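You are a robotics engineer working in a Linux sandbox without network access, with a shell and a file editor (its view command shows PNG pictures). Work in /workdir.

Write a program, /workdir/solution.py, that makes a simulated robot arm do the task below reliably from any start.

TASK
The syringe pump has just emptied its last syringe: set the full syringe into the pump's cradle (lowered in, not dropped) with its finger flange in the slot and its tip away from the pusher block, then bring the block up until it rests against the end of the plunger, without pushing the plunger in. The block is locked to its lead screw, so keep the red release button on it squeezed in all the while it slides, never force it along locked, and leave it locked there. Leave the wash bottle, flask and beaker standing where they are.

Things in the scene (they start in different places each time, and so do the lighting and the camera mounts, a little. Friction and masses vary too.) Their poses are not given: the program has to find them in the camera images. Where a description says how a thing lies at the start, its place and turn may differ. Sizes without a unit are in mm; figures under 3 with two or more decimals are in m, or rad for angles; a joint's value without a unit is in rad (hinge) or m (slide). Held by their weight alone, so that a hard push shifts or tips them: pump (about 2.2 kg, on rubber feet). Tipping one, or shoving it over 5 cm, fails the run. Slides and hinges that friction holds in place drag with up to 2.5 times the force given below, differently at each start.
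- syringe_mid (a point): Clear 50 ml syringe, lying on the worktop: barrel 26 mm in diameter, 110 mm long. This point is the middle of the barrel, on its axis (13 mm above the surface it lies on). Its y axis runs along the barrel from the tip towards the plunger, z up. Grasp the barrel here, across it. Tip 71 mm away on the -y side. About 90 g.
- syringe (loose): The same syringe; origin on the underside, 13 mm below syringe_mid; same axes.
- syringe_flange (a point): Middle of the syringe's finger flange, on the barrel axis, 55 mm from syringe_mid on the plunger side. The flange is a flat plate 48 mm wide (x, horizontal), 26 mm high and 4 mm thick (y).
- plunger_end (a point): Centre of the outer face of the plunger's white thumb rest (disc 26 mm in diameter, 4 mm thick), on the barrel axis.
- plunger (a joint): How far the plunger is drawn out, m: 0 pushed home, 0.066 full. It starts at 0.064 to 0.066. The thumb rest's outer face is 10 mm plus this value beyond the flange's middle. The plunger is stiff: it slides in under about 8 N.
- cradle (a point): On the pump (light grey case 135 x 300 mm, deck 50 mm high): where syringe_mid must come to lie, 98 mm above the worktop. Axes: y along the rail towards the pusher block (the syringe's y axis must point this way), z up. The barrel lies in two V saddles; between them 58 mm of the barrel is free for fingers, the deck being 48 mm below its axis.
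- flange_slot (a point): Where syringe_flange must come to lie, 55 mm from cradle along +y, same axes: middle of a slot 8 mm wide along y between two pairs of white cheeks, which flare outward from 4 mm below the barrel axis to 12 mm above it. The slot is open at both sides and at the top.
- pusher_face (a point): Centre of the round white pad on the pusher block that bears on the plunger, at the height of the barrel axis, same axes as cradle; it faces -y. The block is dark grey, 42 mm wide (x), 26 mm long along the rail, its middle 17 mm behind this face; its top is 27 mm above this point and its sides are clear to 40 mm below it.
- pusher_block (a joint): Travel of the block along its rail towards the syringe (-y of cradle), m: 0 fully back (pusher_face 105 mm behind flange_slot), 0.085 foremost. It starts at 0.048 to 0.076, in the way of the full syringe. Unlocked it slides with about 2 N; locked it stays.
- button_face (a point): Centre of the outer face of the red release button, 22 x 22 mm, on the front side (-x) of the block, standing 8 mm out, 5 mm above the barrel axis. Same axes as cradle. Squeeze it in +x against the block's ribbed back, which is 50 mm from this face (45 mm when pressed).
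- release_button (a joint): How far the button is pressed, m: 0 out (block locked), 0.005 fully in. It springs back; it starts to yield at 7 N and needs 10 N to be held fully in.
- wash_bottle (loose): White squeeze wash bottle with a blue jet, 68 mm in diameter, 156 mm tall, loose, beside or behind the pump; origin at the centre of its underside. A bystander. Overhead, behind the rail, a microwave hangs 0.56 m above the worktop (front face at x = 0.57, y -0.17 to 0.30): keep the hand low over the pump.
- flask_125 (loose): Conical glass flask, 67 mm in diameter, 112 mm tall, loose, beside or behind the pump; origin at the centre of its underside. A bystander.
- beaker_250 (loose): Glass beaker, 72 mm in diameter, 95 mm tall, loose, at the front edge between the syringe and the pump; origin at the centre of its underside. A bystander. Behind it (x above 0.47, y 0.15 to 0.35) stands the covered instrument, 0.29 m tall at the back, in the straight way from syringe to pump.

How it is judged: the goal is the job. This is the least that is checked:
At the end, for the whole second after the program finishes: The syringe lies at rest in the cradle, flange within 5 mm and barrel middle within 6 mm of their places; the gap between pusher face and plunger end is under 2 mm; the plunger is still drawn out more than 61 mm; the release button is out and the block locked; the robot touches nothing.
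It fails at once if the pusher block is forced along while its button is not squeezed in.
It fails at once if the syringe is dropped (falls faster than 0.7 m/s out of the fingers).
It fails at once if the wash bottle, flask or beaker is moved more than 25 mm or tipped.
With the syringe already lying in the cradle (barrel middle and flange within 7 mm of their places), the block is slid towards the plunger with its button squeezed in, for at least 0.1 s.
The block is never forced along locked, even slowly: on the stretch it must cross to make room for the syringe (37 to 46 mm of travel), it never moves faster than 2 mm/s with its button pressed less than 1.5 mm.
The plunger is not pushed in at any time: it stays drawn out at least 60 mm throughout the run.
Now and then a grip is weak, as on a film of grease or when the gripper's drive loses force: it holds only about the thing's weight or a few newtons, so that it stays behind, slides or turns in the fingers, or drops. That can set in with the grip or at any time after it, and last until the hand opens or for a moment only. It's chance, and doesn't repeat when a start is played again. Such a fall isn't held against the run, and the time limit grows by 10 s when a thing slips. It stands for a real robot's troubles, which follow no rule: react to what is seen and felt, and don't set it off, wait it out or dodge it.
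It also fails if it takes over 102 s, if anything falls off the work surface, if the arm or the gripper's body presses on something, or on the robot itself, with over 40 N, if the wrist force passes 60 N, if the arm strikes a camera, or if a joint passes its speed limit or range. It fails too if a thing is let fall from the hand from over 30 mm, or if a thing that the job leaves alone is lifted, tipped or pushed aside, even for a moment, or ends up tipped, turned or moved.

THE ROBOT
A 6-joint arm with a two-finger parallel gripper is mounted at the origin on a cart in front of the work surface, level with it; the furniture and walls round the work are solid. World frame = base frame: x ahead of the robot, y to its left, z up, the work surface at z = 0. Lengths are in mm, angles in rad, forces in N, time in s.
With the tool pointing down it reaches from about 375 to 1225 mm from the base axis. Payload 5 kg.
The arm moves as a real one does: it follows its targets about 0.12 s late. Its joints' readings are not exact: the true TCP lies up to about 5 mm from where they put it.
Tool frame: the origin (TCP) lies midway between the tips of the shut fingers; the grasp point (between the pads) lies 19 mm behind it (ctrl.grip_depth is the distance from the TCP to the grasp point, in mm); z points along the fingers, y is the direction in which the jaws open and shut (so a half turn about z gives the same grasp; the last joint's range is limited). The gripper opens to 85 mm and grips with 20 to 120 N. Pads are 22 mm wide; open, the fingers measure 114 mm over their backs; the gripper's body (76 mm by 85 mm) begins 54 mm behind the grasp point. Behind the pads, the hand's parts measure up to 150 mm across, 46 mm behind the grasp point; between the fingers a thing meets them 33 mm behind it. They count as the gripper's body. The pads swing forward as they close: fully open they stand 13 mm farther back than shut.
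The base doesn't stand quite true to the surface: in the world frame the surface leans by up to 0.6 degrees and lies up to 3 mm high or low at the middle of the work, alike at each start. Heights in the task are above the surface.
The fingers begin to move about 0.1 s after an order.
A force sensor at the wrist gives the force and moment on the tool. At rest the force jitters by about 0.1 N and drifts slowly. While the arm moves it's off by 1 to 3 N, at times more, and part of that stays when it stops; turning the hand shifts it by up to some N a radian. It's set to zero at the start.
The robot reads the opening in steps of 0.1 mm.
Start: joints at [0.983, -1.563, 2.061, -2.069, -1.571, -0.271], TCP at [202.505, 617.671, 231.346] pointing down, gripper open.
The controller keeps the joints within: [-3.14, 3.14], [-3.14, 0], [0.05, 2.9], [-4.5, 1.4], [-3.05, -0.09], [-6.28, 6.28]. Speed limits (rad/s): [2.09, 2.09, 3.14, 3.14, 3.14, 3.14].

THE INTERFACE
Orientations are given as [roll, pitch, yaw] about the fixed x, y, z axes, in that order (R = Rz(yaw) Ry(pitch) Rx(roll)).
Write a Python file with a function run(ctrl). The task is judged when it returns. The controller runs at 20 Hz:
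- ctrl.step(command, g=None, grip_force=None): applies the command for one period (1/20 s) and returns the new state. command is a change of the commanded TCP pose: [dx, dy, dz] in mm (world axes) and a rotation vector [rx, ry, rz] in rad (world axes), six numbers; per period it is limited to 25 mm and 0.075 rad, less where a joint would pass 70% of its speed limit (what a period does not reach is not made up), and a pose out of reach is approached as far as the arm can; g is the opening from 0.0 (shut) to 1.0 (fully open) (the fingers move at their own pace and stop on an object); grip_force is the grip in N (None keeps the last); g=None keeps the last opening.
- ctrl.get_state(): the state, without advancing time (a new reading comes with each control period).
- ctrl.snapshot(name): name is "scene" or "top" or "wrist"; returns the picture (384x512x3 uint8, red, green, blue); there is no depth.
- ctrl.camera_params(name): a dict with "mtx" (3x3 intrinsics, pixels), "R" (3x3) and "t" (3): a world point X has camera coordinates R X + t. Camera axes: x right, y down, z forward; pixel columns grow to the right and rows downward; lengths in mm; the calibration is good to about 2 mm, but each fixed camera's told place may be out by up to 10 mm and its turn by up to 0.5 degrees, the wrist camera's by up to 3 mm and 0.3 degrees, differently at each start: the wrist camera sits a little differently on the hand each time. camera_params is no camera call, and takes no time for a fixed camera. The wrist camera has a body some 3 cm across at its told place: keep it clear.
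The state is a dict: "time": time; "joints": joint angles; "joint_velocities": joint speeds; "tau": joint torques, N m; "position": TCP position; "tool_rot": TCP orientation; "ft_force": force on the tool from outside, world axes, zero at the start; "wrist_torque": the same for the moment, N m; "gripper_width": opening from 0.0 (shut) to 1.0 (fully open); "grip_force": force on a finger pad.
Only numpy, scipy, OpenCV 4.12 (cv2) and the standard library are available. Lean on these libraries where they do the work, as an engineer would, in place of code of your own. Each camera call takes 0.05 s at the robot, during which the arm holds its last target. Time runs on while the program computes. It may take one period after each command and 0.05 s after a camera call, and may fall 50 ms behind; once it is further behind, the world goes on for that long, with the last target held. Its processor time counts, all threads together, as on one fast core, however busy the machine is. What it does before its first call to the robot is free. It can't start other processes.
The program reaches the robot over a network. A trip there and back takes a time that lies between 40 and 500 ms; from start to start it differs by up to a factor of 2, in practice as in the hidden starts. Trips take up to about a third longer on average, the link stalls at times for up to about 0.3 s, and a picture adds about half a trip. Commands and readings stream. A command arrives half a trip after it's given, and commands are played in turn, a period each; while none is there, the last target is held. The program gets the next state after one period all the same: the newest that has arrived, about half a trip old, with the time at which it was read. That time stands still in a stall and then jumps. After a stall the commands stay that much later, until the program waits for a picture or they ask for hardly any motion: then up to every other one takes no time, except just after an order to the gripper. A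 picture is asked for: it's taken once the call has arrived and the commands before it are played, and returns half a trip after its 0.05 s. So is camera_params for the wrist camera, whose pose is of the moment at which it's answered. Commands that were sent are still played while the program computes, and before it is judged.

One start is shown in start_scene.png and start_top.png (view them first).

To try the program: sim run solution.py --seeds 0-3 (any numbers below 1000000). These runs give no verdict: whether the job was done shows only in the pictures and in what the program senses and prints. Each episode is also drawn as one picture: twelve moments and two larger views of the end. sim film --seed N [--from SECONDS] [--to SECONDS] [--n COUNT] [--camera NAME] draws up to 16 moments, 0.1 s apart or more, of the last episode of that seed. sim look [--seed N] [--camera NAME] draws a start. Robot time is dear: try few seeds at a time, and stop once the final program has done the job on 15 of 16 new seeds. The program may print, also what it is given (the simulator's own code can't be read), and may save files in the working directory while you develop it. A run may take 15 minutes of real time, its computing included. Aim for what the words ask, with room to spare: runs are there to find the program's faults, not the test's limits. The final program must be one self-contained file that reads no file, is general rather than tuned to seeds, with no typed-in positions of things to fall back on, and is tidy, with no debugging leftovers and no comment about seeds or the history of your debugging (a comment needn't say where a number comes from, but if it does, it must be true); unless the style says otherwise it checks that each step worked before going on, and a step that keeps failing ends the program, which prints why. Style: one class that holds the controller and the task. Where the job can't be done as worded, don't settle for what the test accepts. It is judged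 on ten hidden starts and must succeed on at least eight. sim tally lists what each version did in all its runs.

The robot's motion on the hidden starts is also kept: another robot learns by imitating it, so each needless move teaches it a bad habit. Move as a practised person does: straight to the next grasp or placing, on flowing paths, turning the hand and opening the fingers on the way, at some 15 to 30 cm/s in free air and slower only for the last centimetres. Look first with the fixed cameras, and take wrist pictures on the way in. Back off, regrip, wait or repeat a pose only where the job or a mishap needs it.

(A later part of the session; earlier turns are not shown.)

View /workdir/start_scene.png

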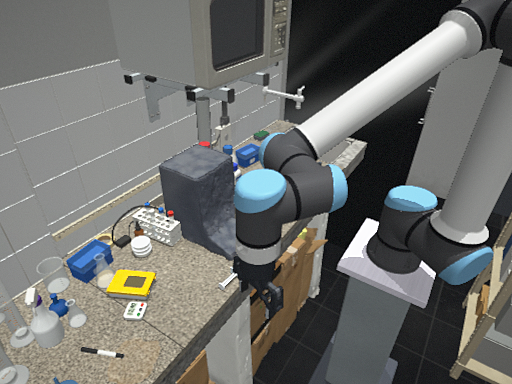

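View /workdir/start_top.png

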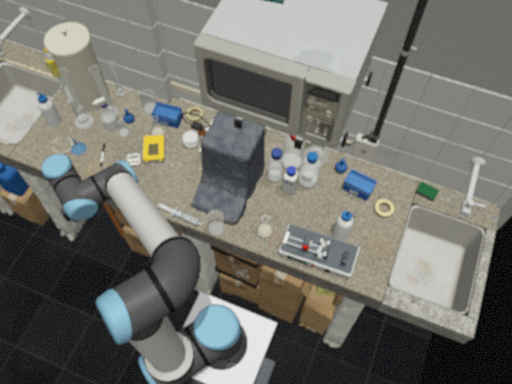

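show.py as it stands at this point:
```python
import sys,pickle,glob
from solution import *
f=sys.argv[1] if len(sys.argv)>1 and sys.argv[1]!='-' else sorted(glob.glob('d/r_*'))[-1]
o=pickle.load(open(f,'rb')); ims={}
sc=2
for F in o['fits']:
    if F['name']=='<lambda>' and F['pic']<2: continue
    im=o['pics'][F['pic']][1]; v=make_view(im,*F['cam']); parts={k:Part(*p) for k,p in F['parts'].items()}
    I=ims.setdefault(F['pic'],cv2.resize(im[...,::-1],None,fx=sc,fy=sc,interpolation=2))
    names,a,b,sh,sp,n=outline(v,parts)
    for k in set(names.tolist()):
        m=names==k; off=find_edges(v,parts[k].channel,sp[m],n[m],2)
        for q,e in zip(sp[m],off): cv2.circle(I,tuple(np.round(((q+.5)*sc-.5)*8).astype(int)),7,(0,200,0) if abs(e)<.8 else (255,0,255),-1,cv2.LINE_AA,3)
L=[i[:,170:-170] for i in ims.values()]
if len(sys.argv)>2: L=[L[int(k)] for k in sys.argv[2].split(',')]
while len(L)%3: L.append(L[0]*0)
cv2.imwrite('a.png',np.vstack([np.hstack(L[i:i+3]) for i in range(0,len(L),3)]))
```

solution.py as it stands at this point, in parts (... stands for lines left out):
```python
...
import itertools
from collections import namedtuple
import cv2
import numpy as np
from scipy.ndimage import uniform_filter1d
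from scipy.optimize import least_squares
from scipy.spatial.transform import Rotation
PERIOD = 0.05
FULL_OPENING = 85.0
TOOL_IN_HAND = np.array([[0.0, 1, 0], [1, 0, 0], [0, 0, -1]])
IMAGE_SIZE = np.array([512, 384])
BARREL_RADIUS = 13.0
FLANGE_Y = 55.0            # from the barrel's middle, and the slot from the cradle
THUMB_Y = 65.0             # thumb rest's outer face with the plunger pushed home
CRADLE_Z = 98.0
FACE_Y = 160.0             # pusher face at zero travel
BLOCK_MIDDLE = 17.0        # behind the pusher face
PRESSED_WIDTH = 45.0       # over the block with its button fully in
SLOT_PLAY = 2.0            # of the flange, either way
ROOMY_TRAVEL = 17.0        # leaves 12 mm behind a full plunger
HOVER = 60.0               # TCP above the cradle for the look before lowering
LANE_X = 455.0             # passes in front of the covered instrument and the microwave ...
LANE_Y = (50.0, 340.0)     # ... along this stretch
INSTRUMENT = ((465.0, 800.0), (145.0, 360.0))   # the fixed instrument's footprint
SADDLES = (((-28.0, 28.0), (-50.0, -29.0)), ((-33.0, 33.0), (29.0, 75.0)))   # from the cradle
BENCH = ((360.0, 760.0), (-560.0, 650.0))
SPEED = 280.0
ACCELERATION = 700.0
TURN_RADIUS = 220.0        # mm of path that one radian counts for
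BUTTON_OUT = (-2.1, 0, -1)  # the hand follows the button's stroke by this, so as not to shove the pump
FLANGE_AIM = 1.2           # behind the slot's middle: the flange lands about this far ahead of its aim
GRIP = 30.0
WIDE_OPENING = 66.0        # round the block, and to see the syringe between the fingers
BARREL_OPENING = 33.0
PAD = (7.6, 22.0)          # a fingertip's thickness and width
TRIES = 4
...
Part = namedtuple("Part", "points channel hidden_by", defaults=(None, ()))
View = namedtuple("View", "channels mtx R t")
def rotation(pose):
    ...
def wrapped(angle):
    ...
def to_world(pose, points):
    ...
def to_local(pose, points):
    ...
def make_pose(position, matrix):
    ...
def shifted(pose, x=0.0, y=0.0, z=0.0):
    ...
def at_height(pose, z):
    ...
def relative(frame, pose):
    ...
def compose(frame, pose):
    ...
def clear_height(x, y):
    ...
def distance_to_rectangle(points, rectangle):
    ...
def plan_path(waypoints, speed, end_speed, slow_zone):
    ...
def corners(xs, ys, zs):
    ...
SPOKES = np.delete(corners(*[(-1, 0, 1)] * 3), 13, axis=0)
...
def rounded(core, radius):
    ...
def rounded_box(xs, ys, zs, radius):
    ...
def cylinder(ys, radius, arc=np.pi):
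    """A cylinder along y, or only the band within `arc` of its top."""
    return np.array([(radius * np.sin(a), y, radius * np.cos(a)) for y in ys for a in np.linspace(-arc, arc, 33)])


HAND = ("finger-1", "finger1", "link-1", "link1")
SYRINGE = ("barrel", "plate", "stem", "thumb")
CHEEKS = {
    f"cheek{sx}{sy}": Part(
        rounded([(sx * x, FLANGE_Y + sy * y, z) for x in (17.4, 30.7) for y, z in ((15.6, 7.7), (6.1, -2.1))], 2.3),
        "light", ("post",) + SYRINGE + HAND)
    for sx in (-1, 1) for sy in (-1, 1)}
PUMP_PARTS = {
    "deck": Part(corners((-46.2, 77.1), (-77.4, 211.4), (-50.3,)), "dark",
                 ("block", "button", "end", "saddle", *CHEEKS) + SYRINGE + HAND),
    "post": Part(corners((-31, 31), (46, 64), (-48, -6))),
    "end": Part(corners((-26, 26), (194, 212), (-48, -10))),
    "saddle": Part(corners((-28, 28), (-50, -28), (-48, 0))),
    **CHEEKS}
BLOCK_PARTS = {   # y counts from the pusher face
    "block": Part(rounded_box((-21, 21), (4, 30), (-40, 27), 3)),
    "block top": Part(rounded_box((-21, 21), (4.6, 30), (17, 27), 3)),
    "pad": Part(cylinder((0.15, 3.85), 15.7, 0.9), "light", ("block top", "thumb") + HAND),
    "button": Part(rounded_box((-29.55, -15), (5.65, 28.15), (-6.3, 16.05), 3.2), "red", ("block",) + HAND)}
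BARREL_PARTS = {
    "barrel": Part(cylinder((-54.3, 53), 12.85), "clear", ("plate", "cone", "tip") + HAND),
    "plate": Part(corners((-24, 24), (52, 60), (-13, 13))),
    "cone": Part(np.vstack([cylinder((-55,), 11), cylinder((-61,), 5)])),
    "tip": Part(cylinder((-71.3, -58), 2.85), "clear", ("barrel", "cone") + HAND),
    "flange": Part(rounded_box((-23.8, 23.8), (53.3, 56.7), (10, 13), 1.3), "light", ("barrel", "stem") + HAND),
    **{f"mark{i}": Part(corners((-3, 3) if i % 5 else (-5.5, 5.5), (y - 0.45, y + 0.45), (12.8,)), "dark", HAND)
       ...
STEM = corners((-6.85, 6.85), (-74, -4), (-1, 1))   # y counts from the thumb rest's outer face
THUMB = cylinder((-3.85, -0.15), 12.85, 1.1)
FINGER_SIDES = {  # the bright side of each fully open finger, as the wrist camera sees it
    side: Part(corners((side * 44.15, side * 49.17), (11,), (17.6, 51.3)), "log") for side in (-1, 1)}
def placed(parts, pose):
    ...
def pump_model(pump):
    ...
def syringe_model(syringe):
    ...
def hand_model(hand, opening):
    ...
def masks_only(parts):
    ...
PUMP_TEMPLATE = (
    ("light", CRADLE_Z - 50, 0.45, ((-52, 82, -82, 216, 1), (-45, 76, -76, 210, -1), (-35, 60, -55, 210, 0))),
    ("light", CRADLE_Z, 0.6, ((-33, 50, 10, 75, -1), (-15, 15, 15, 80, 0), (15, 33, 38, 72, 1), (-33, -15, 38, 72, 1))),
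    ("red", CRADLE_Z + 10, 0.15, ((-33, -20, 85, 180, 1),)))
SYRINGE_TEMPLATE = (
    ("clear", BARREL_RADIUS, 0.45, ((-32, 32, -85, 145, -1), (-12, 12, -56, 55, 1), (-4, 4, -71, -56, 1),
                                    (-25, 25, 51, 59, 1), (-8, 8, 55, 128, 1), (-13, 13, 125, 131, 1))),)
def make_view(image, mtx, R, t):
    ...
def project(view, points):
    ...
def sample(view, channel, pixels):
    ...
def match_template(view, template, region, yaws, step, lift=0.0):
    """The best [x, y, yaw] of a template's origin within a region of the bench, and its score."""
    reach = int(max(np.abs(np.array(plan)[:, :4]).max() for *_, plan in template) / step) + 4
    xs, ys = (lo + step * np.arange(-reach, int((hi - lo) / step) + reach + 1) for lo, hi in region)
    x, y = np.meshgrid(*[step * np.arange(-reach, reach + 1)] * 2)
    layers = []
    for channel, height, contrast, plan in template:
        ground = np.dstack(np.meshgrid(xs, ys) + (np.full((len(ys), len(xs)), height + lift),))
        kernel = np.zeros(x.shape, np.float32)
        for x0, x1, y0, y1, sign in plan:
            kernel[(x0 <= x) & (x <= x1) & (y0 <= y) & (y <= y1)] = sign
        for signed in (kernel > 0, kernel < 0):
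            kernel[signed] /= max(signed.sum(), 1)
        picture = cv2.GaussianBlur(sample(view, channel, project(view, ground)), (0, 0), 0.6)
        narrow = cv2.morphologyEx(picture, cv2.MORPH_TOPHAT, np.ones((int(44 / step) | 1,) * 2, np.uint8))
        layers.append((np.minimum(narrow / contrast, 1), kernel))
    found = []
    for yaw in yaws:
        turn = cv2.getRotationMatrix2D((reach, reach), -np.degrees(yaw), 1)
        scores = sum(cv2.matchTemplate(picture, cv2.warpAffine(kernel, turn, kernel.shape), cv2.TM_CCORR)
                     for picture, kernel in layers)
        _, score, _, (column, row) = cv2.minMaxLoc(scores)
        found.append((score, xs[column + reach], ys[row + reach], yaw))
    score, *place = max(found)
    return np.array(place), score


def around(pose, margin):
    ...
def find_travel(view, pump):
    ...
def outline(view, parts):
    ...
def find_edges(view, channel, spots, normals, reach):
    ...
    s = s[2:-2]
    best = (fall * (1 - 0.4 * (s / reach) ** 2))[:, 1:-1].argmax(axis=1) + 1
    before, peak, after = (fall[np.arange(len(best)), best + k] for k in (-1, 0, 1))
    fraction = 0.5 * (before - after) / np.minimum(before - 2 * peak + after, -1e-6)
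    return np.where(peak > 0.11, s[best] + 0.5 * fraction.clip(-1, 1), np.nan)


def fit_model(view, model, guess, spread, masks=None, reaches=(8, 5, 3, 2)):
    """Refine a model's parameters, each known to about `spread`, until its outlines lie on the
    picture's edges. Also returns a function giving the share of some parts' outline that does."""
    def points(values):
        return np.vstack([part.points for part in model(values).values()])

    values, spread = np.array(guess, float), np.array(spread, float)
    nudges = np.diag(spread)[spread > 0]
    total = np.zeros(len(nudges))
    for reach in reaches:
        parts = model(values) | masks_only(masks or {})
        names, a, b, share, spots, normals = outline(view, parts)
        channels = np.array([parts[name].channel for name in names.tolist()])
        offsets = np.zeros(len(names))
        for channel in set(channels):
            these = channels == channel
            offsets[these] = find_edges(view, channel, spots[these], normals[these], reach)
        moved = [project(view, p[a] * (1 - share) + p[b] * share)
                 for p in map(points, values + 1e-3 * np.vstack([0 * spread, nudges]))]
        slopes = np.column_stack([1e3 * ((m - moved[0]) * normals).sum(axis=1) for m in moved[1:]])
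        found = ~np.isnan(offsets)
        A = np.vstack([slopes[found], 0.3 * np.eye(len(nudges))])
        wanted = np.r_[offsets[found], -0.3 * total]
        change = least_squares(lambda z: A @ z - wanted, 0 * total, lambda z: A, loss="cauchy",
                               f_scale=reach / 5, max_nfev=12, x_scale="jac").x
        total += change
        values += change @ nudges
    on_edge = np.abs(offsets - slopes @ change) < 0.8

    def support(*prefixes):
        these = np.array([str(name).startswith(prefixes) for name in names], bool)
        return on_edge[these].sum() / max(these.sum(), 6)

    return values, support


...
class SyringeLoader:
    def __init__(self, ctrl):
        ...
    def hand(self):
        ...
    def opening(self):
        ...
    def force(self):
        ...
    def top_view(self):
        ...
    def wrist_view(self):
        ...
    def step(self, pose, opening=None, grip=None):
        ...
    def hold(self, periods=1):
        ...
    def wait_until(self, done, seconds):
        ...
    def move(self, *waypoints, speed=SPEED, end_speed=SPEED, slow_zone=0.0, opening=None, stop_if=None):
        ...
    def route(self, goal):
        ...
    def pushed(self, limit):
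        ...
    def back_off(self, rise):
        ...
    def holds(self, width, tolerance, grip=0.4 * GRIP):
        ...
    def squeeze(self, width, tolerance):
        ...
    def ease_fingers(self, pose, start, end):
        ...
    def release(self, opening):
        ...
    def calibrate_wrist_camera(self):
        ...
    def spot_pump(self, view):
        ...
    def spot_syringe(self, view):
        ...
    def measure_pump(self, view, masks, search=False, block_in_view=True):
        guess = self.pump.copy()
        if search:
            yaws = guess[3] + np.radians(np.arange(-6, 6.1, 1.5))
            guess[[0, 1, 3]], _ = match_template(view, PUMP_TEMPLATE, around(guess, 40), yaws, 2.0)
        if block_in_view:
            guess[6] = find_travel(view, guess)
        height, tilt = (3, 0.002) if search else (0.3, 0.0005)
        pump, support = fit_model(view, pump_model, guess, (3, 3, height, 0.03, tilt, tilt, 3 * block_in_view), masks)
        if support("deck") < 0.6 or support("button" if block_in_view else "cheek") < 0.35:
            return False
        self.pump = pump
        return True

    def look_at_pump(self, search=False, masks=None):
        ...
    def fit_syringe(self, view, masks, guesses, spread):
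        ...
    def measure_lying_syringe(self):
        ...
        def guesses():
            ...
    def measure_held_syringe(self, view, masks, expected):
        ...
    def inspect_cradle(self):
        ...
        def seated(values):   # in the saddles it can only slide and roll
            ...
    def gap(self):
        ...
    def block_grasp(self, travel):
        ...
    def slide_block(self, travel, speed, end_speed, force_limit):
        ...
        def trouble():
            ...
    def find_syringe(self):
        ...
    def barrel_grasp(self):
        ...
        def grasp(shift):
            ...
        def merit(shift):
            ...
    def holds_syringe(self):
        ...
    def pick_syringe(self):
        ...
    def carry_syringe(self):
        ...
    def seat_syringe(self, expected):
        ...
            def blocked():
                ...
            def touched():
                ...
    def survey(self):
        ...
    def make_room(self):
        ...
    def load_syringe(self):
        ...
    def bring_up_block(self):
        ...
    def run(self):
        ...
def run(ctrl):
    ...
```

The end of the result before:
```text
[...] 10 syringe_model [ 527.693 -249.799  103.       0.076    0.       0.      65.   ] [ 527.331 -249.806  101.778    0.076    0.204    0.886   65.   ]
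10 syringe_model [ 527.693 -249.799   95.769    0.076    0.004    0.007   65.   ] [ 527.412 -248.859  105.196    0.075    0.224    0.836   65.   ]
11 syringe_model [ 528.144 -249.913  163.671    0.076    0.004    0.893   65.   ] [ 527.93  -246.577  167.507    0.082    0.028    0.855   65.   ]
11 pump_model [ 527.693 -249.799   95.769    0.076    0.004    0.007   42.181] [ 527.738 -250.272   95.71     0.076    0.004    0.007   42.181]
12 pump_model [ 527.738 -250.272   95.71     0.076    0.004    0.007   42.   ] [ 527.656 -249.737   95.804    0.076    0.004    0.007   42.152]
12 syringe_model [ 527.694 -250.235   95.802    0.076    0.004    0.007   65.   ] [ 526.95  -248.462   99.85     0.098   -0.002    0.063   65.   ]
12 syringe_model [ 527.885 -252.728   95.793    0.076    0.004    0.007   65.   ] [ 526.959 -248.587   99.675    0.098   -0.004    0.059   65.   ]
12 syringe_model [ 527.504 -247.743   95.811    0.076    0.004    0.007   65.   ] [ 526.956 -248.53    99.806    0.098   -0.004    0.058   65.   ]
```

```bash
cd /workdir && python3 show.py d/r_1799224834837.pkl 0,1,5 && python3 -c "
import pickle,cv2,numpy as np
L=pickle.load(open('d/r_1799224834837.pkl','rb'))
cv2.imwrite('b.png',np.hstack([cv2.resize(L['pics'][i][1][...,::-1],None,fx=1.7,fy=1.7,interpolation=2) for i in (0,2)]))
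"; ls d | wc -l; cat t_log.py t_top.py
```

View /workdir/a.png

View /workdir/b.png

```text
43
import pickle,glob,sys
from solution import *
np.set_printoptions(precision=3,suppress=True,linewidth=170,legacy='1.25')
M=[]
for f in sorted(glob.glob('d/r_*')):
    o=pickle.load(open(f,'rb'))
    if len(o['pics'])!=8: continue
    st=[s for c,g,s in o['steps']]; i4,i5,i6=[o['pics'][k][3] for k in (4,5,6)]
    car=[s for s in st[i4:i5] if s['position'][2]>20 and s['gripper_width']<.35]
    low=[s for s in st[i5:i6] if s['gripper_width']<.35][:6]; free=st[i6:i6+3]
    d=np.mean([np.r_[s['ft_force'],s['wrist_torque']] for s in low[:3]],0)-np.mean([np.r_[s['ft_force'],s['wrist_torque']] for s in free],0); M.append(d)
    # latency
    k=o['pics'][1][3]; lat=next(j for j in range(k,k+40) if np.linalg.norm(st[j]['position']-st[k]['position'])>.3)-k
    # clutter score
    im=o['pics'][0][1].copy(); p=o['params']['top']; v=make_view(im,p['mtx'],p['R'],p['t']); Y=np.radians(np.arange(-180,180,5))
    (x,y,yaw),s1=match_template(v,SYRINGE_TEMPLATE,BENCH,Y,4.)
    m=np.zeros(im.shape[:2],np.uint8); cv2.fillConvexPoly(m,cv2.convexHull(project(v,to_world(np.r_[x,y,13,yaw,0,0],corners((-34,34),(-85,145),(0,)))).astype(np.int32)),1)
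    v=make_view(cv2.inpaint(im,m,3,cv2.INPAINT_TELEA),p['mtx'],p['R'],p['t']); q,s2=match_template(v,SYRINGE_TEMPLATE,BENCH,Y,4.)
    print(f[-8:-4],'gf min %.1f w %.1f %.1f'%(min(s['grip_force'] for s in car),car[0]['gripper_width']*85,car[-1]['gripper_width']*85),'lat',lat,'score %.2f clutter %.2f'%(s1,s2),q)
print(np.mean(M,0),np.std(M,0)/len(M)**.5)
import pickle,glob,time
from solution import *
np.set_printoptions(precision=2,suppress=True,linewidth=170,legacy='1.25')
D=[pickle.load(open(f,'rb')) for f in sorted(glob.glob('d/p0*'))]
L=[o['top'] for o in D]+[(cv2.imread(f)[...,::-1].copy(),D[0]['top'][1]) for f in sorted(glob.glob('pics/look_*.png'))]
ims=[]
S=SyringeLoader.__new__(SyringeLoader)
for im,p in L:
    v=make_view(im,p['mtx'],p['R'],p['t']); t=time.process_time(); S.spot_pump(v); t1=time.process_time(); S.spot_syringe(v); print(t1-t,time.process_time()-t1)
    o=cv2.resize(im,None,fx=2,fy=2,interpolation=2)
    for P in (pump_model(S.pump),syringe_model(S.syringe)):
        for k in ('deck','button','barrel','flange','thumb'):
            if k in P: cv2.polylines(o,[cv2.convexHull(((project(v,P[k].points)+.5)*2-.5).round().astype(np.int32))],True,(0,255,0))
    ims.append(o[290:600,270:790,::-1])
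while len(ims)%4: ims.append(ims[0]*0)
cv2.imwrite('a.png',np.vstack([np.hstack(ims[i:i+4]) for i in range(0,len(ims),4)]))
class C:
    def __init__(s,o): s.o=o
    def camera_params(s,n): return s.o[n][1]
    def snapshot(s,n): return s.o[n][0]
    def get_state(s): return s.o['s']
for o in D: SyringeLoader(C(o)).calibrate_wrist_camera()
```

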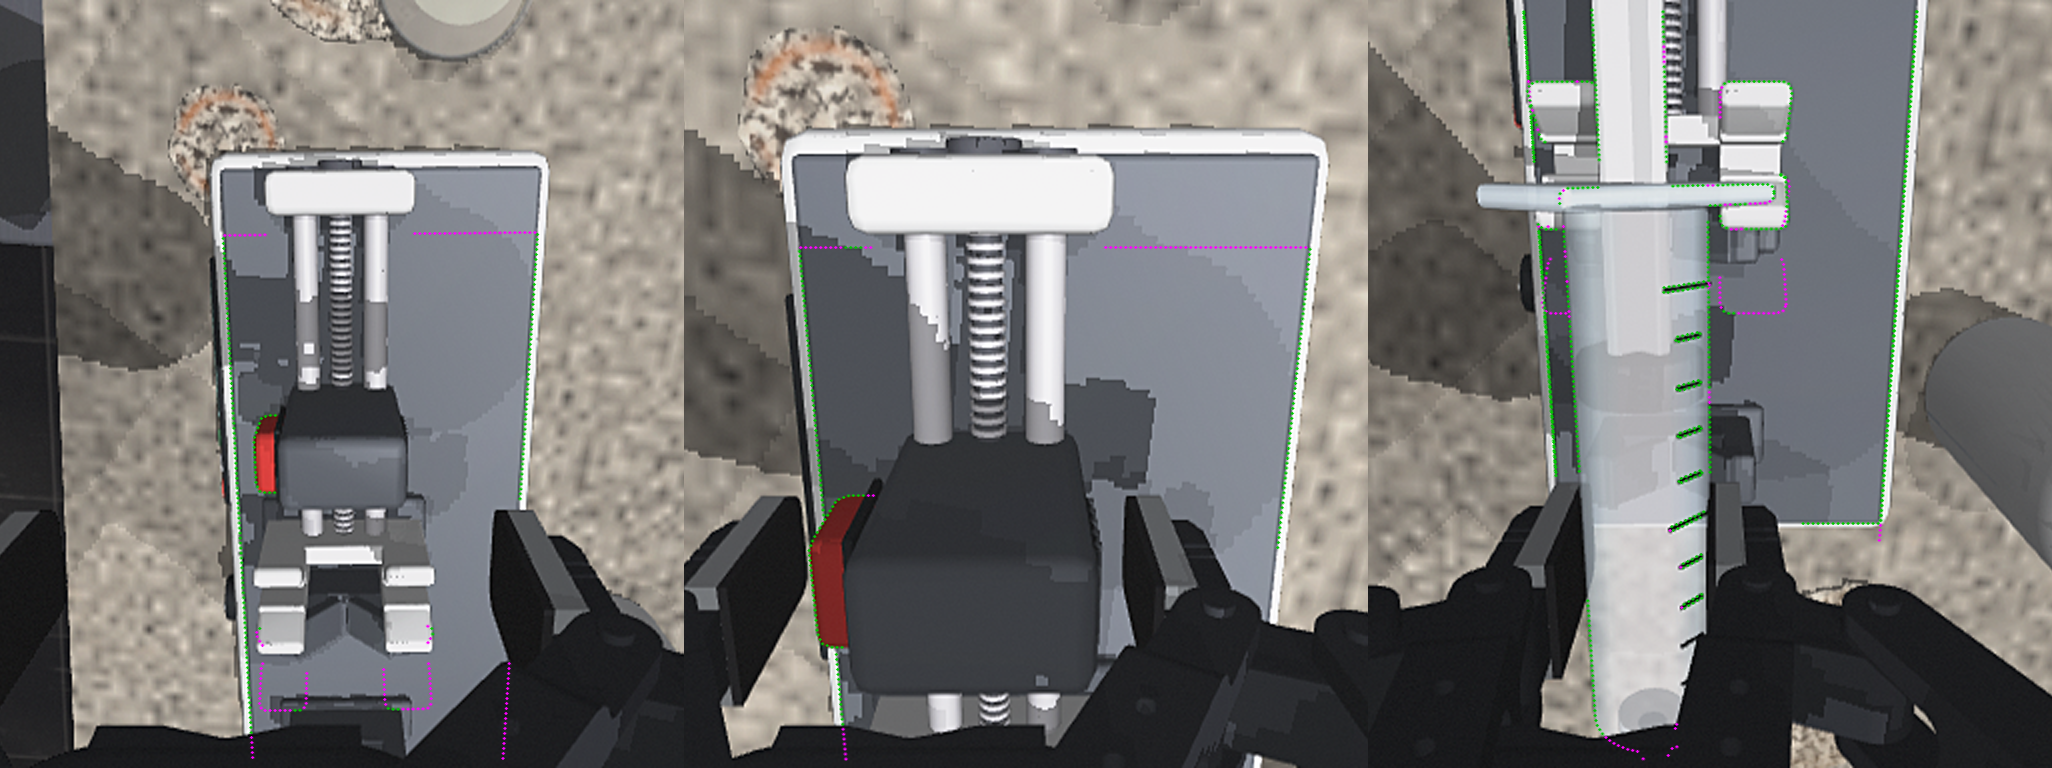

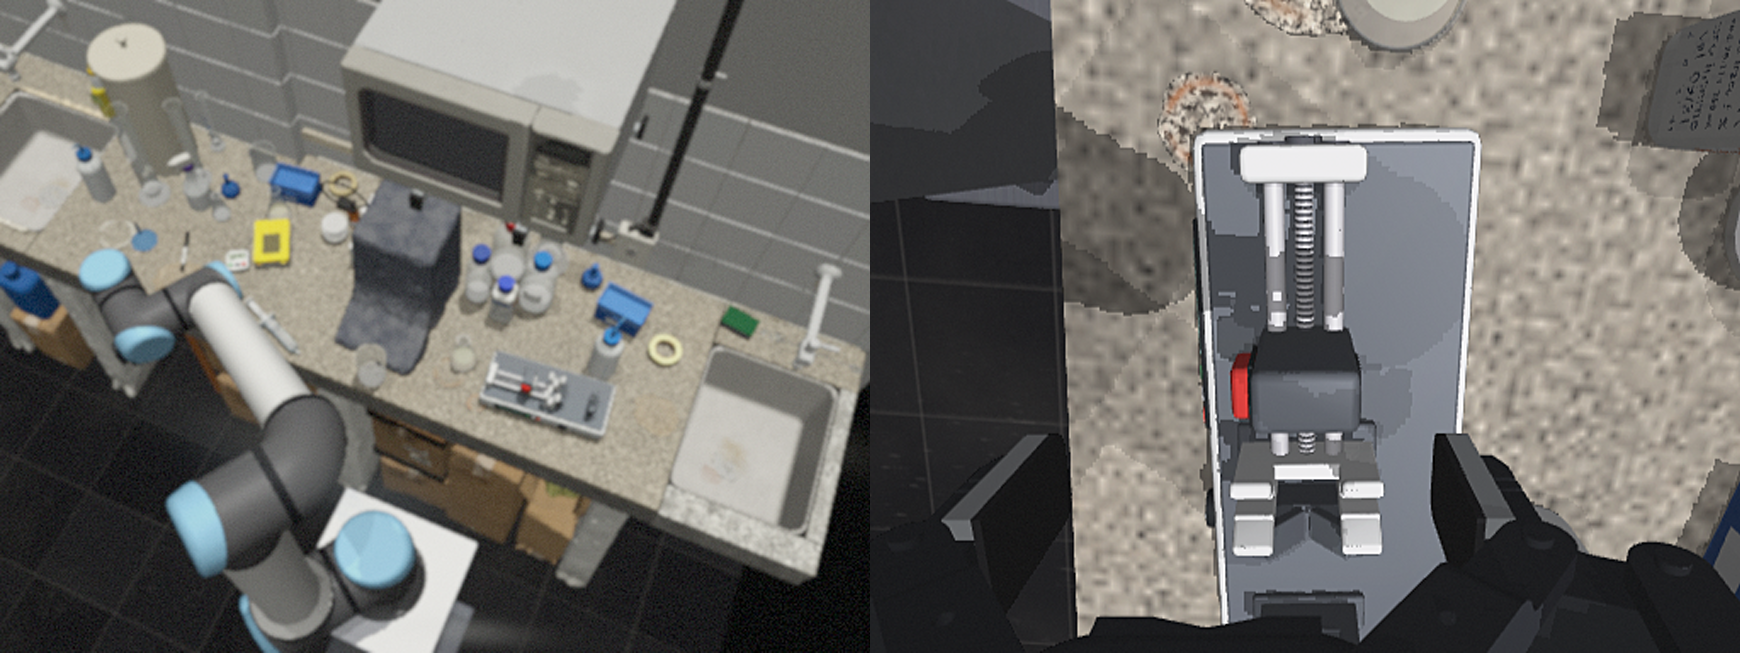

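```bash
cd /workdir && cat > t_pump.py <<'E'
import pickle,glob,sys,time
from solution import *
np.set_printoptions(precision=2,suppress=True,linewidth=190,legacy='1.25')
for f in sorted(glob.glob('d/r_*')):
    o=pickle.load(open(f,'rb'))
    F=[x for x in o['fits'] if x['name']=='pump_model']
    if not F: continue
    p=o['params']['top']; S=SyringeLoader.__new__(SyringeLoader); S.spot_pump(make_view(o['pics'][0][1],p['mtx'],p['R'],p['t']))
    a=F[0]; truth=F[-1]['v']
    v=make_view(o['pics'][a['pic']][1],*a['cam'])
    masks={k:Part(*q) for k,q in a['parts'].items() if k in HAND}
    top=S.pump.copy()
    yaws = top[3] + np.radians(np.arange(-6, 6.1, 1.5))
    g,sc=match_template(v,PUMP_TEMPLATE,around(top,40),yaws,2.0)
    e=lambda x,y,w: np.r_[to_local(truth,(x,y,98))[:2],np.degrees(w-truth[3])]
    r,sup=fit_model(v,pump_model,a['guess'],(3,3,3,.03,.002,.002,3),masks)
    print(f[-9:-4],'top',e(*top[[0,1,3]]),'wrist',e(*g),'%.2f'%sc,'fit',e(*r[[0,1,3]]),'deck %.2f cheek %.2f button %.2f'%(sup('deck'),sup('cheek'),sup('button')))
E
python3 t_pump.py
```

```text
26410 top [-3.33 18.85 -0.46] wrist [-0.27 -4.35  1.04] 1.23 fit [-1.11 -1.22  0.54] deck 0.94 cheek 0.94 button 1.00
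14178 top [15.38  7.14  2.42] wrist [-0.18 -3.52  0.92] 1.34 fit [-0.03 -1.52  0.27] deck 1.00 cheek 0.97 button 0.95
16434 top [ 7.68  1.84 -0.43] wrist [-0.06 -2.65  1.07] 1.36 fit [-0.18 -0.43  0.  ] deck 0.99 cheek 0.95 button 1.00
18013 top [ 5.82 -5.54  1.59] wrist [-0.14 -4.87  0.09] 1.14 fit [-0.3  -0.82  0.  ] deck 0.99 cheek 0.93 button 0.96
98849 top [12.73  7.91  3.45] wrist [-2.64 -3.04  1.95] 1.36 fit [-2.47 -1.01  1.31] deck 0.99 cheek 0.97 button 0.95
00011 top [-4.41 -2.17  1.86] wrist [-2.8  -4.49  1.86] 0.86 fit [-2.68 -0.96  1.28] deck 0.94 cheek 0.95 button 0.96
00689 top [-14.13   1.09  -2.02] wrist [-0.35 -5.4   0.98] 0.82 fit [-0.55 -1.55  0.43] deck 0.85 cheek 0.97 button 1.00
03291 top [ 5.34 -2.27  1.6 ] wrist [-0.73 -4.02  0.1 ] 1.30 fit [-0.59 -1.62  0.4 ] deck 1.00 cheek 0.99 button 0.96
26123 top [10.35  7.74  0.81] wrist [-1.48 -4.43  0.81] 1.23 fit [-1.76 -1.49  1.06] deck 0.99 cheek 0.86 button 1.00
27437 top [ 0.19 -5.8   3.37] wrist [-3.16 -1.24  1.87] 0.92 fit [-2.57 -0.89  1.34] deck 1.00 cheek 0.99 button 1.00
74946 top [6.   9.44 0.88] wrist [ 1.13 -6.32  0.88] 1.20 fit [-0.04 -0.93  0.12] deck 0.97 cheek 0.97 button 1.00
75023 top [-19.93   5.59   1.05] wrist [ 0.15 -6.44  1.05] 1.03 fit [-0.91 -1.96  0.56] deck 0.94 cheek 0.97 button 1.00
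76314 top [16.24  0.83  2.14] wrist [-0.56 -2.34  0.64] 1.32 fit [0.02 0.08 0.03] deck 0.99 cheek 0.97 button 0.95
77098 top [-0.54 11.87  1.18] wrist [ 1.79 -4.09  1.18] 1.18 fit [ 0.21 -0.11 -0.02] deck 0.96 cheek 0.97 button 0.95
09909 top [ 2.34 16.35  0.68] wrist [ 0.38 -3.65  0.68] 1.24 fit [-0.12 -0.31  0.03] deck 0.99 cheek 0.92 button 1.00
11218 top [15.25  4.6  -0.97] wrist [-0.64 -2.    0.53] 1.35 fit [-0.42  0.37  0.25] deck 1.00 cheek 0.80 button 1.00
13561 top [-2.45 -9.13  2.29] wrist [-0.27 -3.19  0.79] 1.23 fit [-0.96 -0.97  0.48] deck 0.97 cheek 0.96 button 1.00
15007 top [-1.41 12.56 -0.82] wrist [-0.52 -3.41  0.68] 1.02 fit [-0.04 -0.29 -0.01] deck 0.95 cheek 0.95 button 1.00
74677 top [-11.4    9.65   1.61] wrist [ 0.01 -4.84  0.11] 0.84 fit [-0.28 -0.5   0.03] deck 0.95 cheek 0.95 button 1.00
14172 top [ 2.06 15.03  2.6 ] wrist [-1.12 -3.13 -0.4 ] 1.31 fit [-0.07 -0.39 -0.01] deck 0.99 cheek 0.94 button 1.00
51296 top [ 8.87 18.58  3.53] wrist [ 2.24 -3.87  2.03] 1.05 fit [-1.22 -1.23  0.47] deck 0.99 cheek 0.94 button 0.96
92111 top [-4.77 -7.91 -1.39] wrist [-0.22 -2.31  0.11] 0.96 fit [ 0.11 -0.19  0.02] deck 0.94 cheek 0.94 button 0.96
42743 top [15.25  3.94 -0.98] wrist [-0.64 -2.66  0.52] 1.35 fit [-0.42 -0.3   0.25] deck 1.00 cheek 0.80 button 1.00
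42912 top [ 2.33 16.3   0.69] wrist [ 0.37 -3.71  0.69] 1.19 fit [-0.2  -0.07  0.01] deck 0.99 cheek 0.93 button 0.96
44228 top [ 5.94 -5.04  1.57] wrist [-0.02 -4.37  0.07] 1.17 fit [-0.15 -0.31 -0.01] deck 0.99 cheek 0.92 button 0.96
44528 top [11.92  7.97  0.07] wrist [-0.06 -4.05  0.07] 1.24 fit [-0.27 -1.09  0.32] deck 0.99 cheek 0.86 button 1.00
75514 top [19.68 12.78  0.41] wrist [ 0.59 -4.06  0.41] 1.20 fit [-0.15 -0.54  0.18] deck 0.99 cheek 0.80 button 1.00
77687 top [ 4.16 -5.83  0.23] wrist [ 0.47 -3.31  0.23] 1.11 fit [ 0.06 -0.12  0.06] deck 0.98 cheek 0.95 button 0.96
25649 top [-11.26  42.64  -0.37] wrist [17.6   0.32  5.63] 0.92 fit [-0.2  -3.82  0.04] deck 0.72 cheek 0.16 button 1.00
36065 top [-2.52  0.8   1.  ] wrist [-0.42 -5.16  1.  ] 1.00 fit [-0.42 -0.51  0.15] deck 0.97 cheek 0.92 button 0.96
36710 top [18.17  3.03  2.36] wrist [ 0.35 -1.71 -0.64] 1.32 fit [ 0.45 -0.29  0.01] deck 0.99 cheek 0.94 button 1.00
37162 top [ 4.23 -6.08  2.  ] wrist [ 0.09 -2.22  0.5 ] 1.36 fit [ 0.07 -0.51 -0.  ] deck 0.98 cheek 0.96 button 0.96
38007 top [ 2.45 -4.16 -0.78] wrist [ 0.94 -1.77  0.72] 1.43 fit [ 0.2  -0.63  0.03] deck 0.97 cheek 0.95 button 1.00
70767 top [-0.86 -4.33  1.23] wrist [-0.62 -2.35  1.23] 1.32 fit [-1.18 -0.37  0.51] deck 0.94 cheek 0.97 button 1.00
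77102 top [  0.74 -13.72   3.33] wrist [ 0.04 -1.74  0.33] 1.00 fit [0.23 0.01 0.02] deck 0.99 cheek 0.99 button 1.00
63801 top [-11.84   4.51   1.56] wrist [ 1.81 -4.08  1.56] 1.13 fit [-0.55  0.12  0.24] deck 0.94 cheek 0.92 button 1.00
34837 top [-11.13  20.65  -0.36] wrist [ 17.73 -21.67   5.64] 0.92 fit [ -0.07 -25.81   0.04] deck 0.72 cheek 0.16 button 1.00
```

```bash
cd /workdir && cat > t_pump2.py <<'E'
import pickle,glob,sys,time
from solution import *
np.set_printoptions(precision=1,suppress=True,linewidth=190,legacy='1.25')
T0=PUMP_TEMPLATE
END=("light", CRADLE_Z - 10, 0.6, ((-42, 60, 172, 205, -1), (-18, 18, 172, 194, 0), (-26, 26, 194, 212, 1)))
TS={'old':T0,'end':T0+(END,),'norim':T0[1:]+(END,)}
R={k:[] for k in TS}
for f in sorted(glob.glob('d/r_*')):
    o=pickle.load(open(f,'rb'))
    F=[x for x in o['fits'] if x['name']=='pump_model']
    if not F or '25649' in f: continue
    p=o['params']['top']; a=F[0]; truth=F[-1]['v']
    e=lambda x,y,w: np.r_[to_local(truth,(x,y,98))[:2],np.degrees(w-truth[3])]
    for gain in (.8,1,1.2):
        G=lambda im:(im*float(gain)).clip(0,255).astype(np.uint8)
        vt=make_view(G(o['pics'][0][1]),p['mtx'],p['R'],p['t']); v=make_view(G(o['pics'][a['pic']][1]),*a['cam'])
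        for k,T in TS.items():
            top,s0=match_template(vt,T,BENCH,np.radians(np.arange(-40,41,4)),5.0)
            t=np.r_[top[:2],98,top[2]]
            g,sc=match_template(v,T,around(t,40),t[3]+np.radians(np.arange(-6,6.1,1.5)),2.0)
            R[k].append(np.r_[e(*top),s0,e(*g),sc])
            if abs(R[k][-1][4:6]).max()>7 or abs(R[k][-1][:2]).max()>28: print(f,gain,k,R[k][-1])
np.set_printoptions(precision=2)
for k in R: print(k,'\n',np.min(R[k],0),'\n',np.mean(R[k],0),'\n',np.max(R[k],0))
E
python3 t_pump2.py
```

```text
d/r_1799223200011.pkl 1.2 old [ -4.4  -2.2   1.9   1.4 -30.8 -36.   -4.1   0.8]
d/r_1799223200689.pkl 1.2 old [-14.1   1.1  -2.    1.3  22.6 -34.2  -3.5   0.8]
d/r_1799223200689.pkl 1.2 end [ -9.1   0.9   2.    1.6  23.9 -26.3   8.    1.3]
d/r_1799223200689.pkl 1.2 norim [-14.1   1.1   2.    1.5  25.  -24.3   8.    1.1]
d/r_1799223574677.pkl 1.2 old [-11.4   9.6   1.6   1.2  26.9 -32.   -2.9   0.8]
d/r_1799224677102.pkl 1.2 norim [  0.7 -13.7   3.3   1.5  10.6 -11.1   9.3   0.9]
d/r_1799224834837.pkl 0.8 old [-11.1  20.7  -0.4   0.9   1.9 -18.5   1.1   0.8]
d/r_1799224834837.pkl 1 old [-11.1  20.7  -0.4   1.   17.7 -21.7   5.6   0.9]
d/r_1799224834837.pkl 1 end [-11.1  20.7  -0.4   1.4  17.7 -21.7   5.6   1.3]
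d/r_1799224834837.pkl 1 norim [-11.1  20.7  -0.4   1.3  21.7 -22.    5.6   1.2]
d/r_1799224834837.pkl 1.2 old [-11.1  20.7  -0.4   1.1  19.7 -21.8   5.6   1. ]
d/r_1799224834837.pkl 1.2 end [-11.1  20.7  -0.4   1.5  17.7 -21.7   5.6   1.4]
d/r_1799224834837.pkl 1.2 norim [-11.1  20.7  -0.4   1.4  19.7 -21.8   5.6   1.2]
old 
 [-19.93 -13.72  -2.02   0.94 -30.8  -36.05  -4.14   0.75] 
 [ 2.67  4.11  1.    1.24  0.35 -4.84  0.69  1.15] 
 [19.68 20.65  3.53  1.47 26.9   1.04  5.64  1.43]
end 
 [-19.93 -13.72  -0.78   1.25  -3.46 -26.27  -0.86   1.14] 
 [ 2.8   4.32  1.7   1.79 -0.02 -2.23  0.49  1.71] 
 [20.12 20.65  3.54  2.24 23.93  2.95  7.98  2.08]
norim 
 [-19.93 -13.72  -0.36   1.08  -3.   -24.31  -2.31   0.92] 
 [ 2.66  4.33  2.07  1.55 -0.01 -3.04  0.03  1.4 ] 
 [24.67 20.65  5.23  1.92 25.    2.95  9.33  1.7 ]
```

```bash
cd /workdir && python3 - <<'E'
s=open('solution.py').read()
s=s.replace('''        narrow = cv2.morphologyEx(picture, cv2.MORPH_TOPHAT, np.ones((int(44 / step) | 1,) * 2, np.uint8))
        layers.append((np.minimum(narrow / contrast, 1), kernel))
''','''        if contrast:
            narrow = cv2.morphologyEx(picture, cv2.MORPH_TOPHAT, np.ones((int(44 / step) | 1,) * 2, np.uint8))
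            picture = np.minimum(narrow / contrast, 1)
        layers.append((picture, kernel))
''')
open('sol_t.py','w').write(s)
t=open('t_pump2.py').read().replace('from solution','from sol_t')
t=t.replace("TS={'old':T0,'end':T0+(END,),'norim':T0[1:]+(END,)}","""
RIM=("log",48,None,((-51,82,-82,216,1),(-46,77,-77,211,-1),(-38,69,-69,203,0)))
E2=("log", 88, None, ((-36, 36, 184, 205, -1), (-18, 18, 172, 194, 0), (-26, 26, 194, 212, 1)))
TS={'rimlog':(RIM,)+T0[1:],'rimlog+end':(RIM,END)+T0[1:],'all+rim':T0+(RIM,END),'e2':(RIM,E2)+T0[1:]}""").replace("(.8,1,1.2)","(.7,1,1.2,1.4)")
open('t_pump3.py','w').write(t)
E
python3 t_pump3.py
```

```text
d/r_1799223200011.pkl 0.7 rimlog [ -4.4  -2.2   1.9   1.  -30.4 -34.1  -1.1   0.6]
d/r_1799223200011.pkl 0.7 e2 [ -4.4  -2.2   1.9   1.3 -32.8 -13.3  -2.6   0.9]
d/r_1799223200011.pkl 1 rimlog [ -4.4  -2.2   1.9   1.2 -30.8 -36.   -1.1   0.7]
d/r_1799223200011.pkl 1 e2 [ -4.4  -2.2   1.9   1.5 -31.1 -38.    0.4   1. ]
d/r_1799223200011.pkl 1.2 rimlog [ -4.4  -2.2   1.9   1.2 -30.8 -36.   -1.1   0.7]
d/r_1799223200011.pkl 1.2 rimlog+end [ -4.4  -2.2   1.9   2.  -28.9 -14.   -2.6   1. ]
d/r_1799223200011.pkl 1.2 e2 [ -4.4  -2.2   1.9   1.5 -33.1 -37.7   0.4   0.9]
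d/r_1799223200011.pkl 1.4 rimlog [ -4.4  -2.2   1.9   1.2  28.4 -34.5  -4.1   0.6]
d/r_1799223200011.pkl 1.4 rimlog+end [ -4.4  -2.2   1.9   1.7 -28.9 -14.   -2.6   0.9]
d/r_1799223200011.pkl 1.4 all+rim [ -4.4  -2.2   1.9   1.9 -22.6 -13.1  -4.1   0.9]
d/r_1799223200011.pkl 1.4 e2 [ -4.4  -2.2   1.9   1.4 -33.1 -37.7   0.4   0.8]
d/r_1799223200689.pkl 1 rimlog [-19.1   1.3  -2.    1.1  19.6 -36.1  -8.    0.7]
d/r_1799223200689.pkl 1.2 rimlog [-14.1   1.1  -2.    1.2  22.6 -34.2  -3.5   0.8]
d/r_1799223200689.pkl 1.2 e2 [-14.1   1.1   2.    1.5  24.8 -30.3   8.    1. ]
d/r_1799223200689.pkl 1.4 rimlog [-19.1   1.3  -2.    1.1  19.6 -36.1  -6.5   0.8]
d/r_1799223200689.pkl 1.4 rimlog+end [216.3 293.1 -22.    1.3 181.1 314.4 -16.    0. ]
d/r_1799223200689.pkl 1.4 all+rim [ -9.1   0.9   2.    1.4  17.9 -26.1   6.5   1.3]
d/r_1799223200689.pkl 1.4 e2 [-14.1   1.1   2.    1.3  24.8 -30.3   8.    1. ]
d/r_1799223226123.pkl 1.2 rimlog [ 5.3  7.7  0.8  1.3 -2.4 -8.4  0.8  1. ]
d/r_1799223226123.pkl 1.4 rimlog [ 5.3  7.7  0.8  1.3 -0.4 -8.4  0.8  0.9]
d/r_1799223227437.pkl 1.4 rimlog+end [259.1 167.3 -28.6   1.2 293.2 125.7 -22.6   0.1]
d/r_1799223227437.pkl 1.4 e2 [  0.2  -5.8   3.4   1.3 -26.9  28.7  -2.6   0.7]
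d/r_1799223375023.pkl 1 rimlog [-19.9   5.6   1.    1.1   1.  -12.7   1.    0.8]
d/r_1799223375023.pkl 1.2 rimlog [-19.9   5.6   1.    1.1   1.  -12.7   1.    0.7]
d/r_1799223375023.pkl 1.4 rimlog [-19.9   5.6   1.    1.1  -0.5 -20.6  -0.5   0.7]
d/r_1799223376314.pkl 1.4 rimlog+end [255.  177.6 -29.9   1.2 282.  134.3 -23.9   0.4]
d/r_1799223415007.pkl 1.4 rimlog+end [200.2 259.1 -16.8   1.2 212.2 295.9 -10.8   0. ]
d/r_1799223574677.pkl 1 rimlog [-11.4   9.6   1.6   1.    1.6 -14.9   0.1   0.7]
d/r_1799223574677.pkl 1.2 rimlog [-11.4   9.6   1.6   1.1  26.9 -32.   -2.9   0.7]
d/r_1799223574677.pkl 1.4 rimlog [-11.4   9.6   1.6   1.1  26.9 -32.   -2.9   0.8]
d/r_1799223574677.pkl 1.4 rimlog+end [-11.4   9.6   1.6   1.5  22.9 -31.8   7.6   1. ]
d/r_1799223574677.pkl 1.4 all+rim [-11.4   9.6   1.6   1.8  22.9 -31.8   7.6   1.2]
d/r_1799223574677.pkl 1.4 e2 [-11.4   9.6   1.6   1.4  24.9 -31.9  -2.9   0.8]
d/r_1799223651296.pkl 1.4 rimlog [  8.9  18.6   3.5   1.2 -18.6 -23.2   0.5   0.6]
d/r_1799223844528.pkl 1.2 rimlog [ 6.9  8.   0.1  1.3 -1.1 -8.   0.1  1. ]
d/r_1799223844528.pkl 1.4 rimlog [ 6.9  8.   0.1  1.3  0.9 -8.   0.1  0.9]
d/r_1799224636065.pkl 0.7 e2 [ -7.5   0.7   1.    1.2 -30.8 -39.7  -5.    0.9]
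d/r_1799224636065.pkl 1 rimlog [ -2.5   0.8   1.    1.  -29.9 -37.7  -5.    0.7]
d/r_1799224636065.pkl 1 e2 [ -7.5   0.7   1.    1.3 -30.8 -39.7  -5.    1. ]
d/r_1799224636065.pkl 1.2 rimlog [ -2.5   0.8   1.    1.1 -29.9 -37.7  -5.    0.8]
d/r_1799224636065.pkl 1.2 e2 [ -7.5   0.7   1.    1.4 -30.8 -39.7  -5.    1. ]
d/r_1799224636065.pkl 1.4 rimlog [ -2.5   0.8   1.    1.1 -29.9 -37.7  -5.    0.7]
d/r_1799224636065.pkl 1.4 rimlog+end [ -2.5   0.8   1.    1.3 -30.  -29.7  -5.    1.2]
d/r_1799224636065.pkl 1.4 all+rim [ -2.6   5.8   1.    1.6 -29.9 -32.7  -5.    1.2]
d/r_1799224636065.pkl 1.4 e2 [ -2.5   0.8   1.    1.3 -29.8 -39.7  -5.    1. ]
d/r_1799224677102.pkl 1.4 rimlog+end [  0.7 -13.7   3.3   1.2 -16.5 -26.7   1.8   0.9]
d/r_1799224677102.pkl 1.4 all+rim [  0.7 -13.7   3.3   1.4 -16.5 -26.7   1.8   0.9]
d/r_1799224677102.pkl 1.4 e2 [  0.7 -13.7   3.3   1.3   8.3  -5.3   9.3   0.8]
d/r_1799224763801.pkl 1.2 rimlog [-11.8   4.5   1.6   1.1  -0.4  -8.    0.1   0.9]
d/r_1799224763801.pkl 1.4 rimlog [-11.8   4.5   1.6   1.1  -0.5 -12.    0.1   0.8]
d/r_1799224834837.pkl 0.7 rimlog [-11.1  20.7  -0.4   0.8  -0.1 -18.3  -0.4   0.7]
d/r_1799224834837.pkl 1 rimlog [-11.1  20.7  -0.4   1.   25.7 -22.3   2.6   0.8]
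d/r_1799224834837.pkl 1 rimlog+end [-11.1  20.7  -0.4   1.4  17.7 -21.7   5.6   1.2]
d/r_1799224834837.pkl 1 all+rim [-11.1  20.7  -0.4   1.5  17.7 -21.7   5.6   1.4]
d/r_1799224834837.pkl 1 e2 [ -6.1  20.3   3.6   1.3  30.8 -20.7   9.6   1. ]
d/r_1799224834837.pkl 1.2 rimlog [-11.1  20.7  -0.4   1.1  25.7 -22.3   2.6   0.9]
d/r_1799224834837.pkl 1.2 rimlog+end [-11.1  20.7  -0.4   1.5  17.7 -21.7   5.6   1.2]
d/r_1799224834837.pkl 1.2 all+rim [-11.1  20.7  -0.4   1.6  17.7 -21.7   5.6   1.4]
d/r_1799224834837.pkl 1.2 e2 [ -6.1  20.3   3.6   1.3  30.8 -20.7   9.6   1.1]
d/r_1799224834837.pkl 1.4 rimlog [-11.1  20.7  -0.4   1.   25.7 -22.3   2.6   0.9]
d/r_1799224834837.pkl 1.4 rimlog+end [172.4 192.2 -24.4   1.3 167.4 152.5 -30.4   0.1]
d/r_1799224834837.pkl 1.4 all+rim [-11.1  20.7  -0.4   1.4  17.7 -21.7   5.6   1.4]
d/r_1799224834837.pkl 1.4 e2 [ -6.1  20.3   3.6   1.2  30.8 -20.7   9.6   1. ]
rimlog 
 [-19.93 -13.72  -2.02   0.8  -30.8  -37.68  -8.02   0.51] 
 [ 2.14  4.4   1.26  1.1  -0.12 -7.18 -0.19  0.88] 
 [19.68 20.65  3.53  1.37 28.41  5.29  2.64  1.17]
rimlog+end 
 [-19.93 -13.72 -29.86   1.09 -30.   -31.81 -30.36   0.01] 
 [10.26 11.76  0.98  1.63  7.1   4.42 -0.81  1.38] 
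 [259.09 293.14   5.23   2.1  293.24 314.39   7.61   1.81]
all+rim 
 [-19.93 -13.72  -0.78   1.25 -29.94 -32.68  -5.     0.85] 
 [ 3.06  4.5   1.68  1.87 -0.37 -2.42  0.22  1.71] 
 [20.12 20.65  3.54  2.45 22.9   2.95  7.61  2.23]
e2 
 [-19.93 -13.72   0.07   1.07 -33.12 -39.7   -5.     0.74] 
 [ 3.38  3.64  2.37  1.44 -0.73 -4.5   0.41  1.25] 
 [20.12 20.27  5.23  1.76 30.84 28.66  9.64  1.66]
```

```bash
cd /workdir && cp solution.py sol_before.py && python3 - <<'E'
s=open('solution.py').read()
s=s.replace('''PUMP_PARTS = {
    "deck": Part(corners((-46.2, 77.1), (-77.4, 211.4), (-50.3,)), "dark",
                 ("block", "button", "end", "saddle", *CHEEKS) + SYRINGE + HAND),
''','''ON_DECK = ("block", "button", "end", "saddle", *CHEEKS) + SYRINGE + HAND
PUMP_PARTS = {
    "deck": Part(corners((-46.2, 77.1), (-77.4, 206), (-50.3,)), "dark", ("deck end",) + ON_DECK),
    "deck end": Part(corners((-46.2, 77.1), (206, 211.4), (-50.3,)), "dark", ("deck",) + ON_DECK),
''')
s=s.replace('''def fit_model(view''','''def search_pump(view, pump, masks):
    """The pump's pose, moved and turned a little on the bench, that puts the most of its outline on edges."""
    parts = pump_model(pump) | masks_only(masks)
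    names, a, b, share, _, normals = (v[::3] for v in outline(view, parts))
    points = np.vstack([part.points for part in parts.values()])
    points = to_local(pump, points[a] * (1 - share) + points[b] * share)
    groups = [(names == "deck", "dark"), (names == "deck end", "dark"), (np.char.startswith(names, "cheek"), "light")]
    shifts = corners(*[np.arange(-39, 40, 3)] * 2, (0,))
    found = []
    for turn in np.radians(np.arange(-6, 6.1, 1.2)):
        turned = pump + (0, 0, 0, turn, 0, 0, 0)
        pixels = project(view, to_world(turned, points) + shifts[:, None])
        scores = np.zeros(len(shifts))
        for these, channel in groups:
            if these.any():
                inside, outside = (sample(view, channel, pixels[:, these] + k * normals[these]) for k in (-3, 3))
                scores += (inside - outside).clip(0, 0.4).sum(axis=1) / np.sqrt(these.sum())
        found.append((scores.max(), turned + np.r_[shifts[scores.argmax()], 0, 0, 0, 0]))
    return max(found, key=lambda entry: entry[0])[1]


def fit_model(view''')
s=s.replace('''        guess = self.pump.copy()
        if search:
            yaws = guess[3] + np.radians(np.arange(-6, 6.1, 1.5))
            guess[[0, 1, 3]], _ = match_template(view, PUMP_TEMPLATE, around(guess, 40), yaws, 2.0)
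''','''        guess = search_pump(view, self.pump, masks) if search else self.pump.copy()
''')
s=s.replace('''        if support("deck") < 0.6 or support("button" if block_in_view else "cheek") < 0.35:
            return False
''','''        if support("deck") < 0.6 or support("deck end", "cheek") < 0.55 or block_in_view and support("button") < 0.35:
            return False
''')
open('solution.py','w').write(s)
E
cat > t_pump4.py <<'E'
import pickle,glob,sys,time
from solution import *
np.set_printoptions(precision=2,suppress=True,linewidth=190,legacy='1.25')
R={};rng=np.random.default_rng(0);T=[]
for f in sorted(glob.glob('d/r_*'))[3:]:
    o=pickle.load(open(f,'rb'))
    F=[x for x in o['fits'] if x['name']=='pump_model']
    if not F or '25649' in f: continue
    p=o['params']['top']; S=SyringeLoader.__new__(SyringeLoader); S.spot_pump(make_view(o['pics'][0][1],p['mtx'],p['R'],p['t'])); top=S.pump.copy()
    for i,a in enumerate(F[:1] if '34837' in f else F[:5]):
        truth=F[-1]['v'] if '34837' in f else a['v']
        masks={k:Part(*q) for k,q in a['parts'].items() if k not in pump_model(truth)}
        for gain in ((.7,1,1.2,1.4) if i==0 else (1,)):
            v=make_view((o['pics'][a['pic']][1]*float(gain)).clip(0,255).astype(np.uint8),*a['cam'])
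            e=lambda q: np.r_[to_local(truth,q[:3])[:2],np.degrees(q[3]-truth[3])]
            g0=top if i==0 else truth+np.r_[rng.uniform(-15,15,2),0,rng.uniform(-.05,.05),0,0,0]
            t=time.process_time(); g=search_pump(v,g0,masks); T.append(time.process_time()-t)
            g[6]=find_travel(v,g) if i!=2 else truth[6]
            r,sup=fit_model(v,pump_model,g,(3,3,3,.03,.002,.002,3*(i!=2)),masks)
            row=np.r_[e(g),e(r),sup('deck'),sup('deck end','cheek'),sup('button')]
            R.setdefault(i,[]).append(row)
            if abs(row[3:5]).max()>1.5 or row[7]<.7: print(f,i,gain,row)
for k in R: print(k,len(R[k]),'\n',np.min(R[k],0),'\n',np.mean(R[k],0),'\n',np.max(R[k],0))
print(np.mean(T))
E
python3 t_pump4.py
```

```text
d/r_1799223227437.pkl 1 1 [ 1.46  1.42 -0.    1.5   0.61  0.02  0.96  0.91  0.98]
d/r_1799224677102.pkl 3 1 [ 1.01 23.83  0.32  0.07 25.71  0.    0.97  0.24  0.89]
0 132 
 [-1.22 -1.62 -1.03 -0.11 -1.02 -0.01  0.85  0.87  0.95] 
 [ 0.24  0.39 -0.01 -0.01 -0.07  0.    0.97  0.95  0.98] 
 [2.23 2.01 0.84 0.03 0.03 0.04 1.   0.99 1.  ]
1 32 
 [-4.61 -2.42 -1.37 -0.31 -0.66 -0.17  0.94  0.9   0.91] 
 [ 0.79 -0.2   0.2   0.03  0.01 -0.01  0.97  0.92  0.96] 
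 [8.49 1.55 2.65 1.5  0.92 0.02 0.98 0.95 0.98]
2 32 
 [-3.82 -1.26 -1.54 -0.03 -0.05 -0.    0.96  0.84  0.  ] 
 [-0.25 -0.04 -0.27  0.01  0.    0.    1.    0.92  0.03] 
 [1.51 1.86 1.12 0.04 0.02 0.01 1.   1.   0.98]
3 32 
 [-0.87 -1.42 -0.83 -0.07 -0.35 -0.01  0.91  0.24  0.  ] 
 [0.39 0.79 0.14 0.01 0.81 0.   0.97 0.86 0.9 ] 
 [ 1.78 23.83  1.26  0.07 25.71  0.01  1.    0.95  1.  ]
4 32 
 [-1.29 -1.91 -0.98 -0.06 -0.33 -0.    0.91  0.74  0.89] 
 [ 0.18 -0.18  0.04  0.   -0.    0.    0.95  0.88  0.97] 
 [1.53 1.92 0.84 0.02 0.02 0.01 0.97 0.98 1.  ]
0.08682921550384616
```

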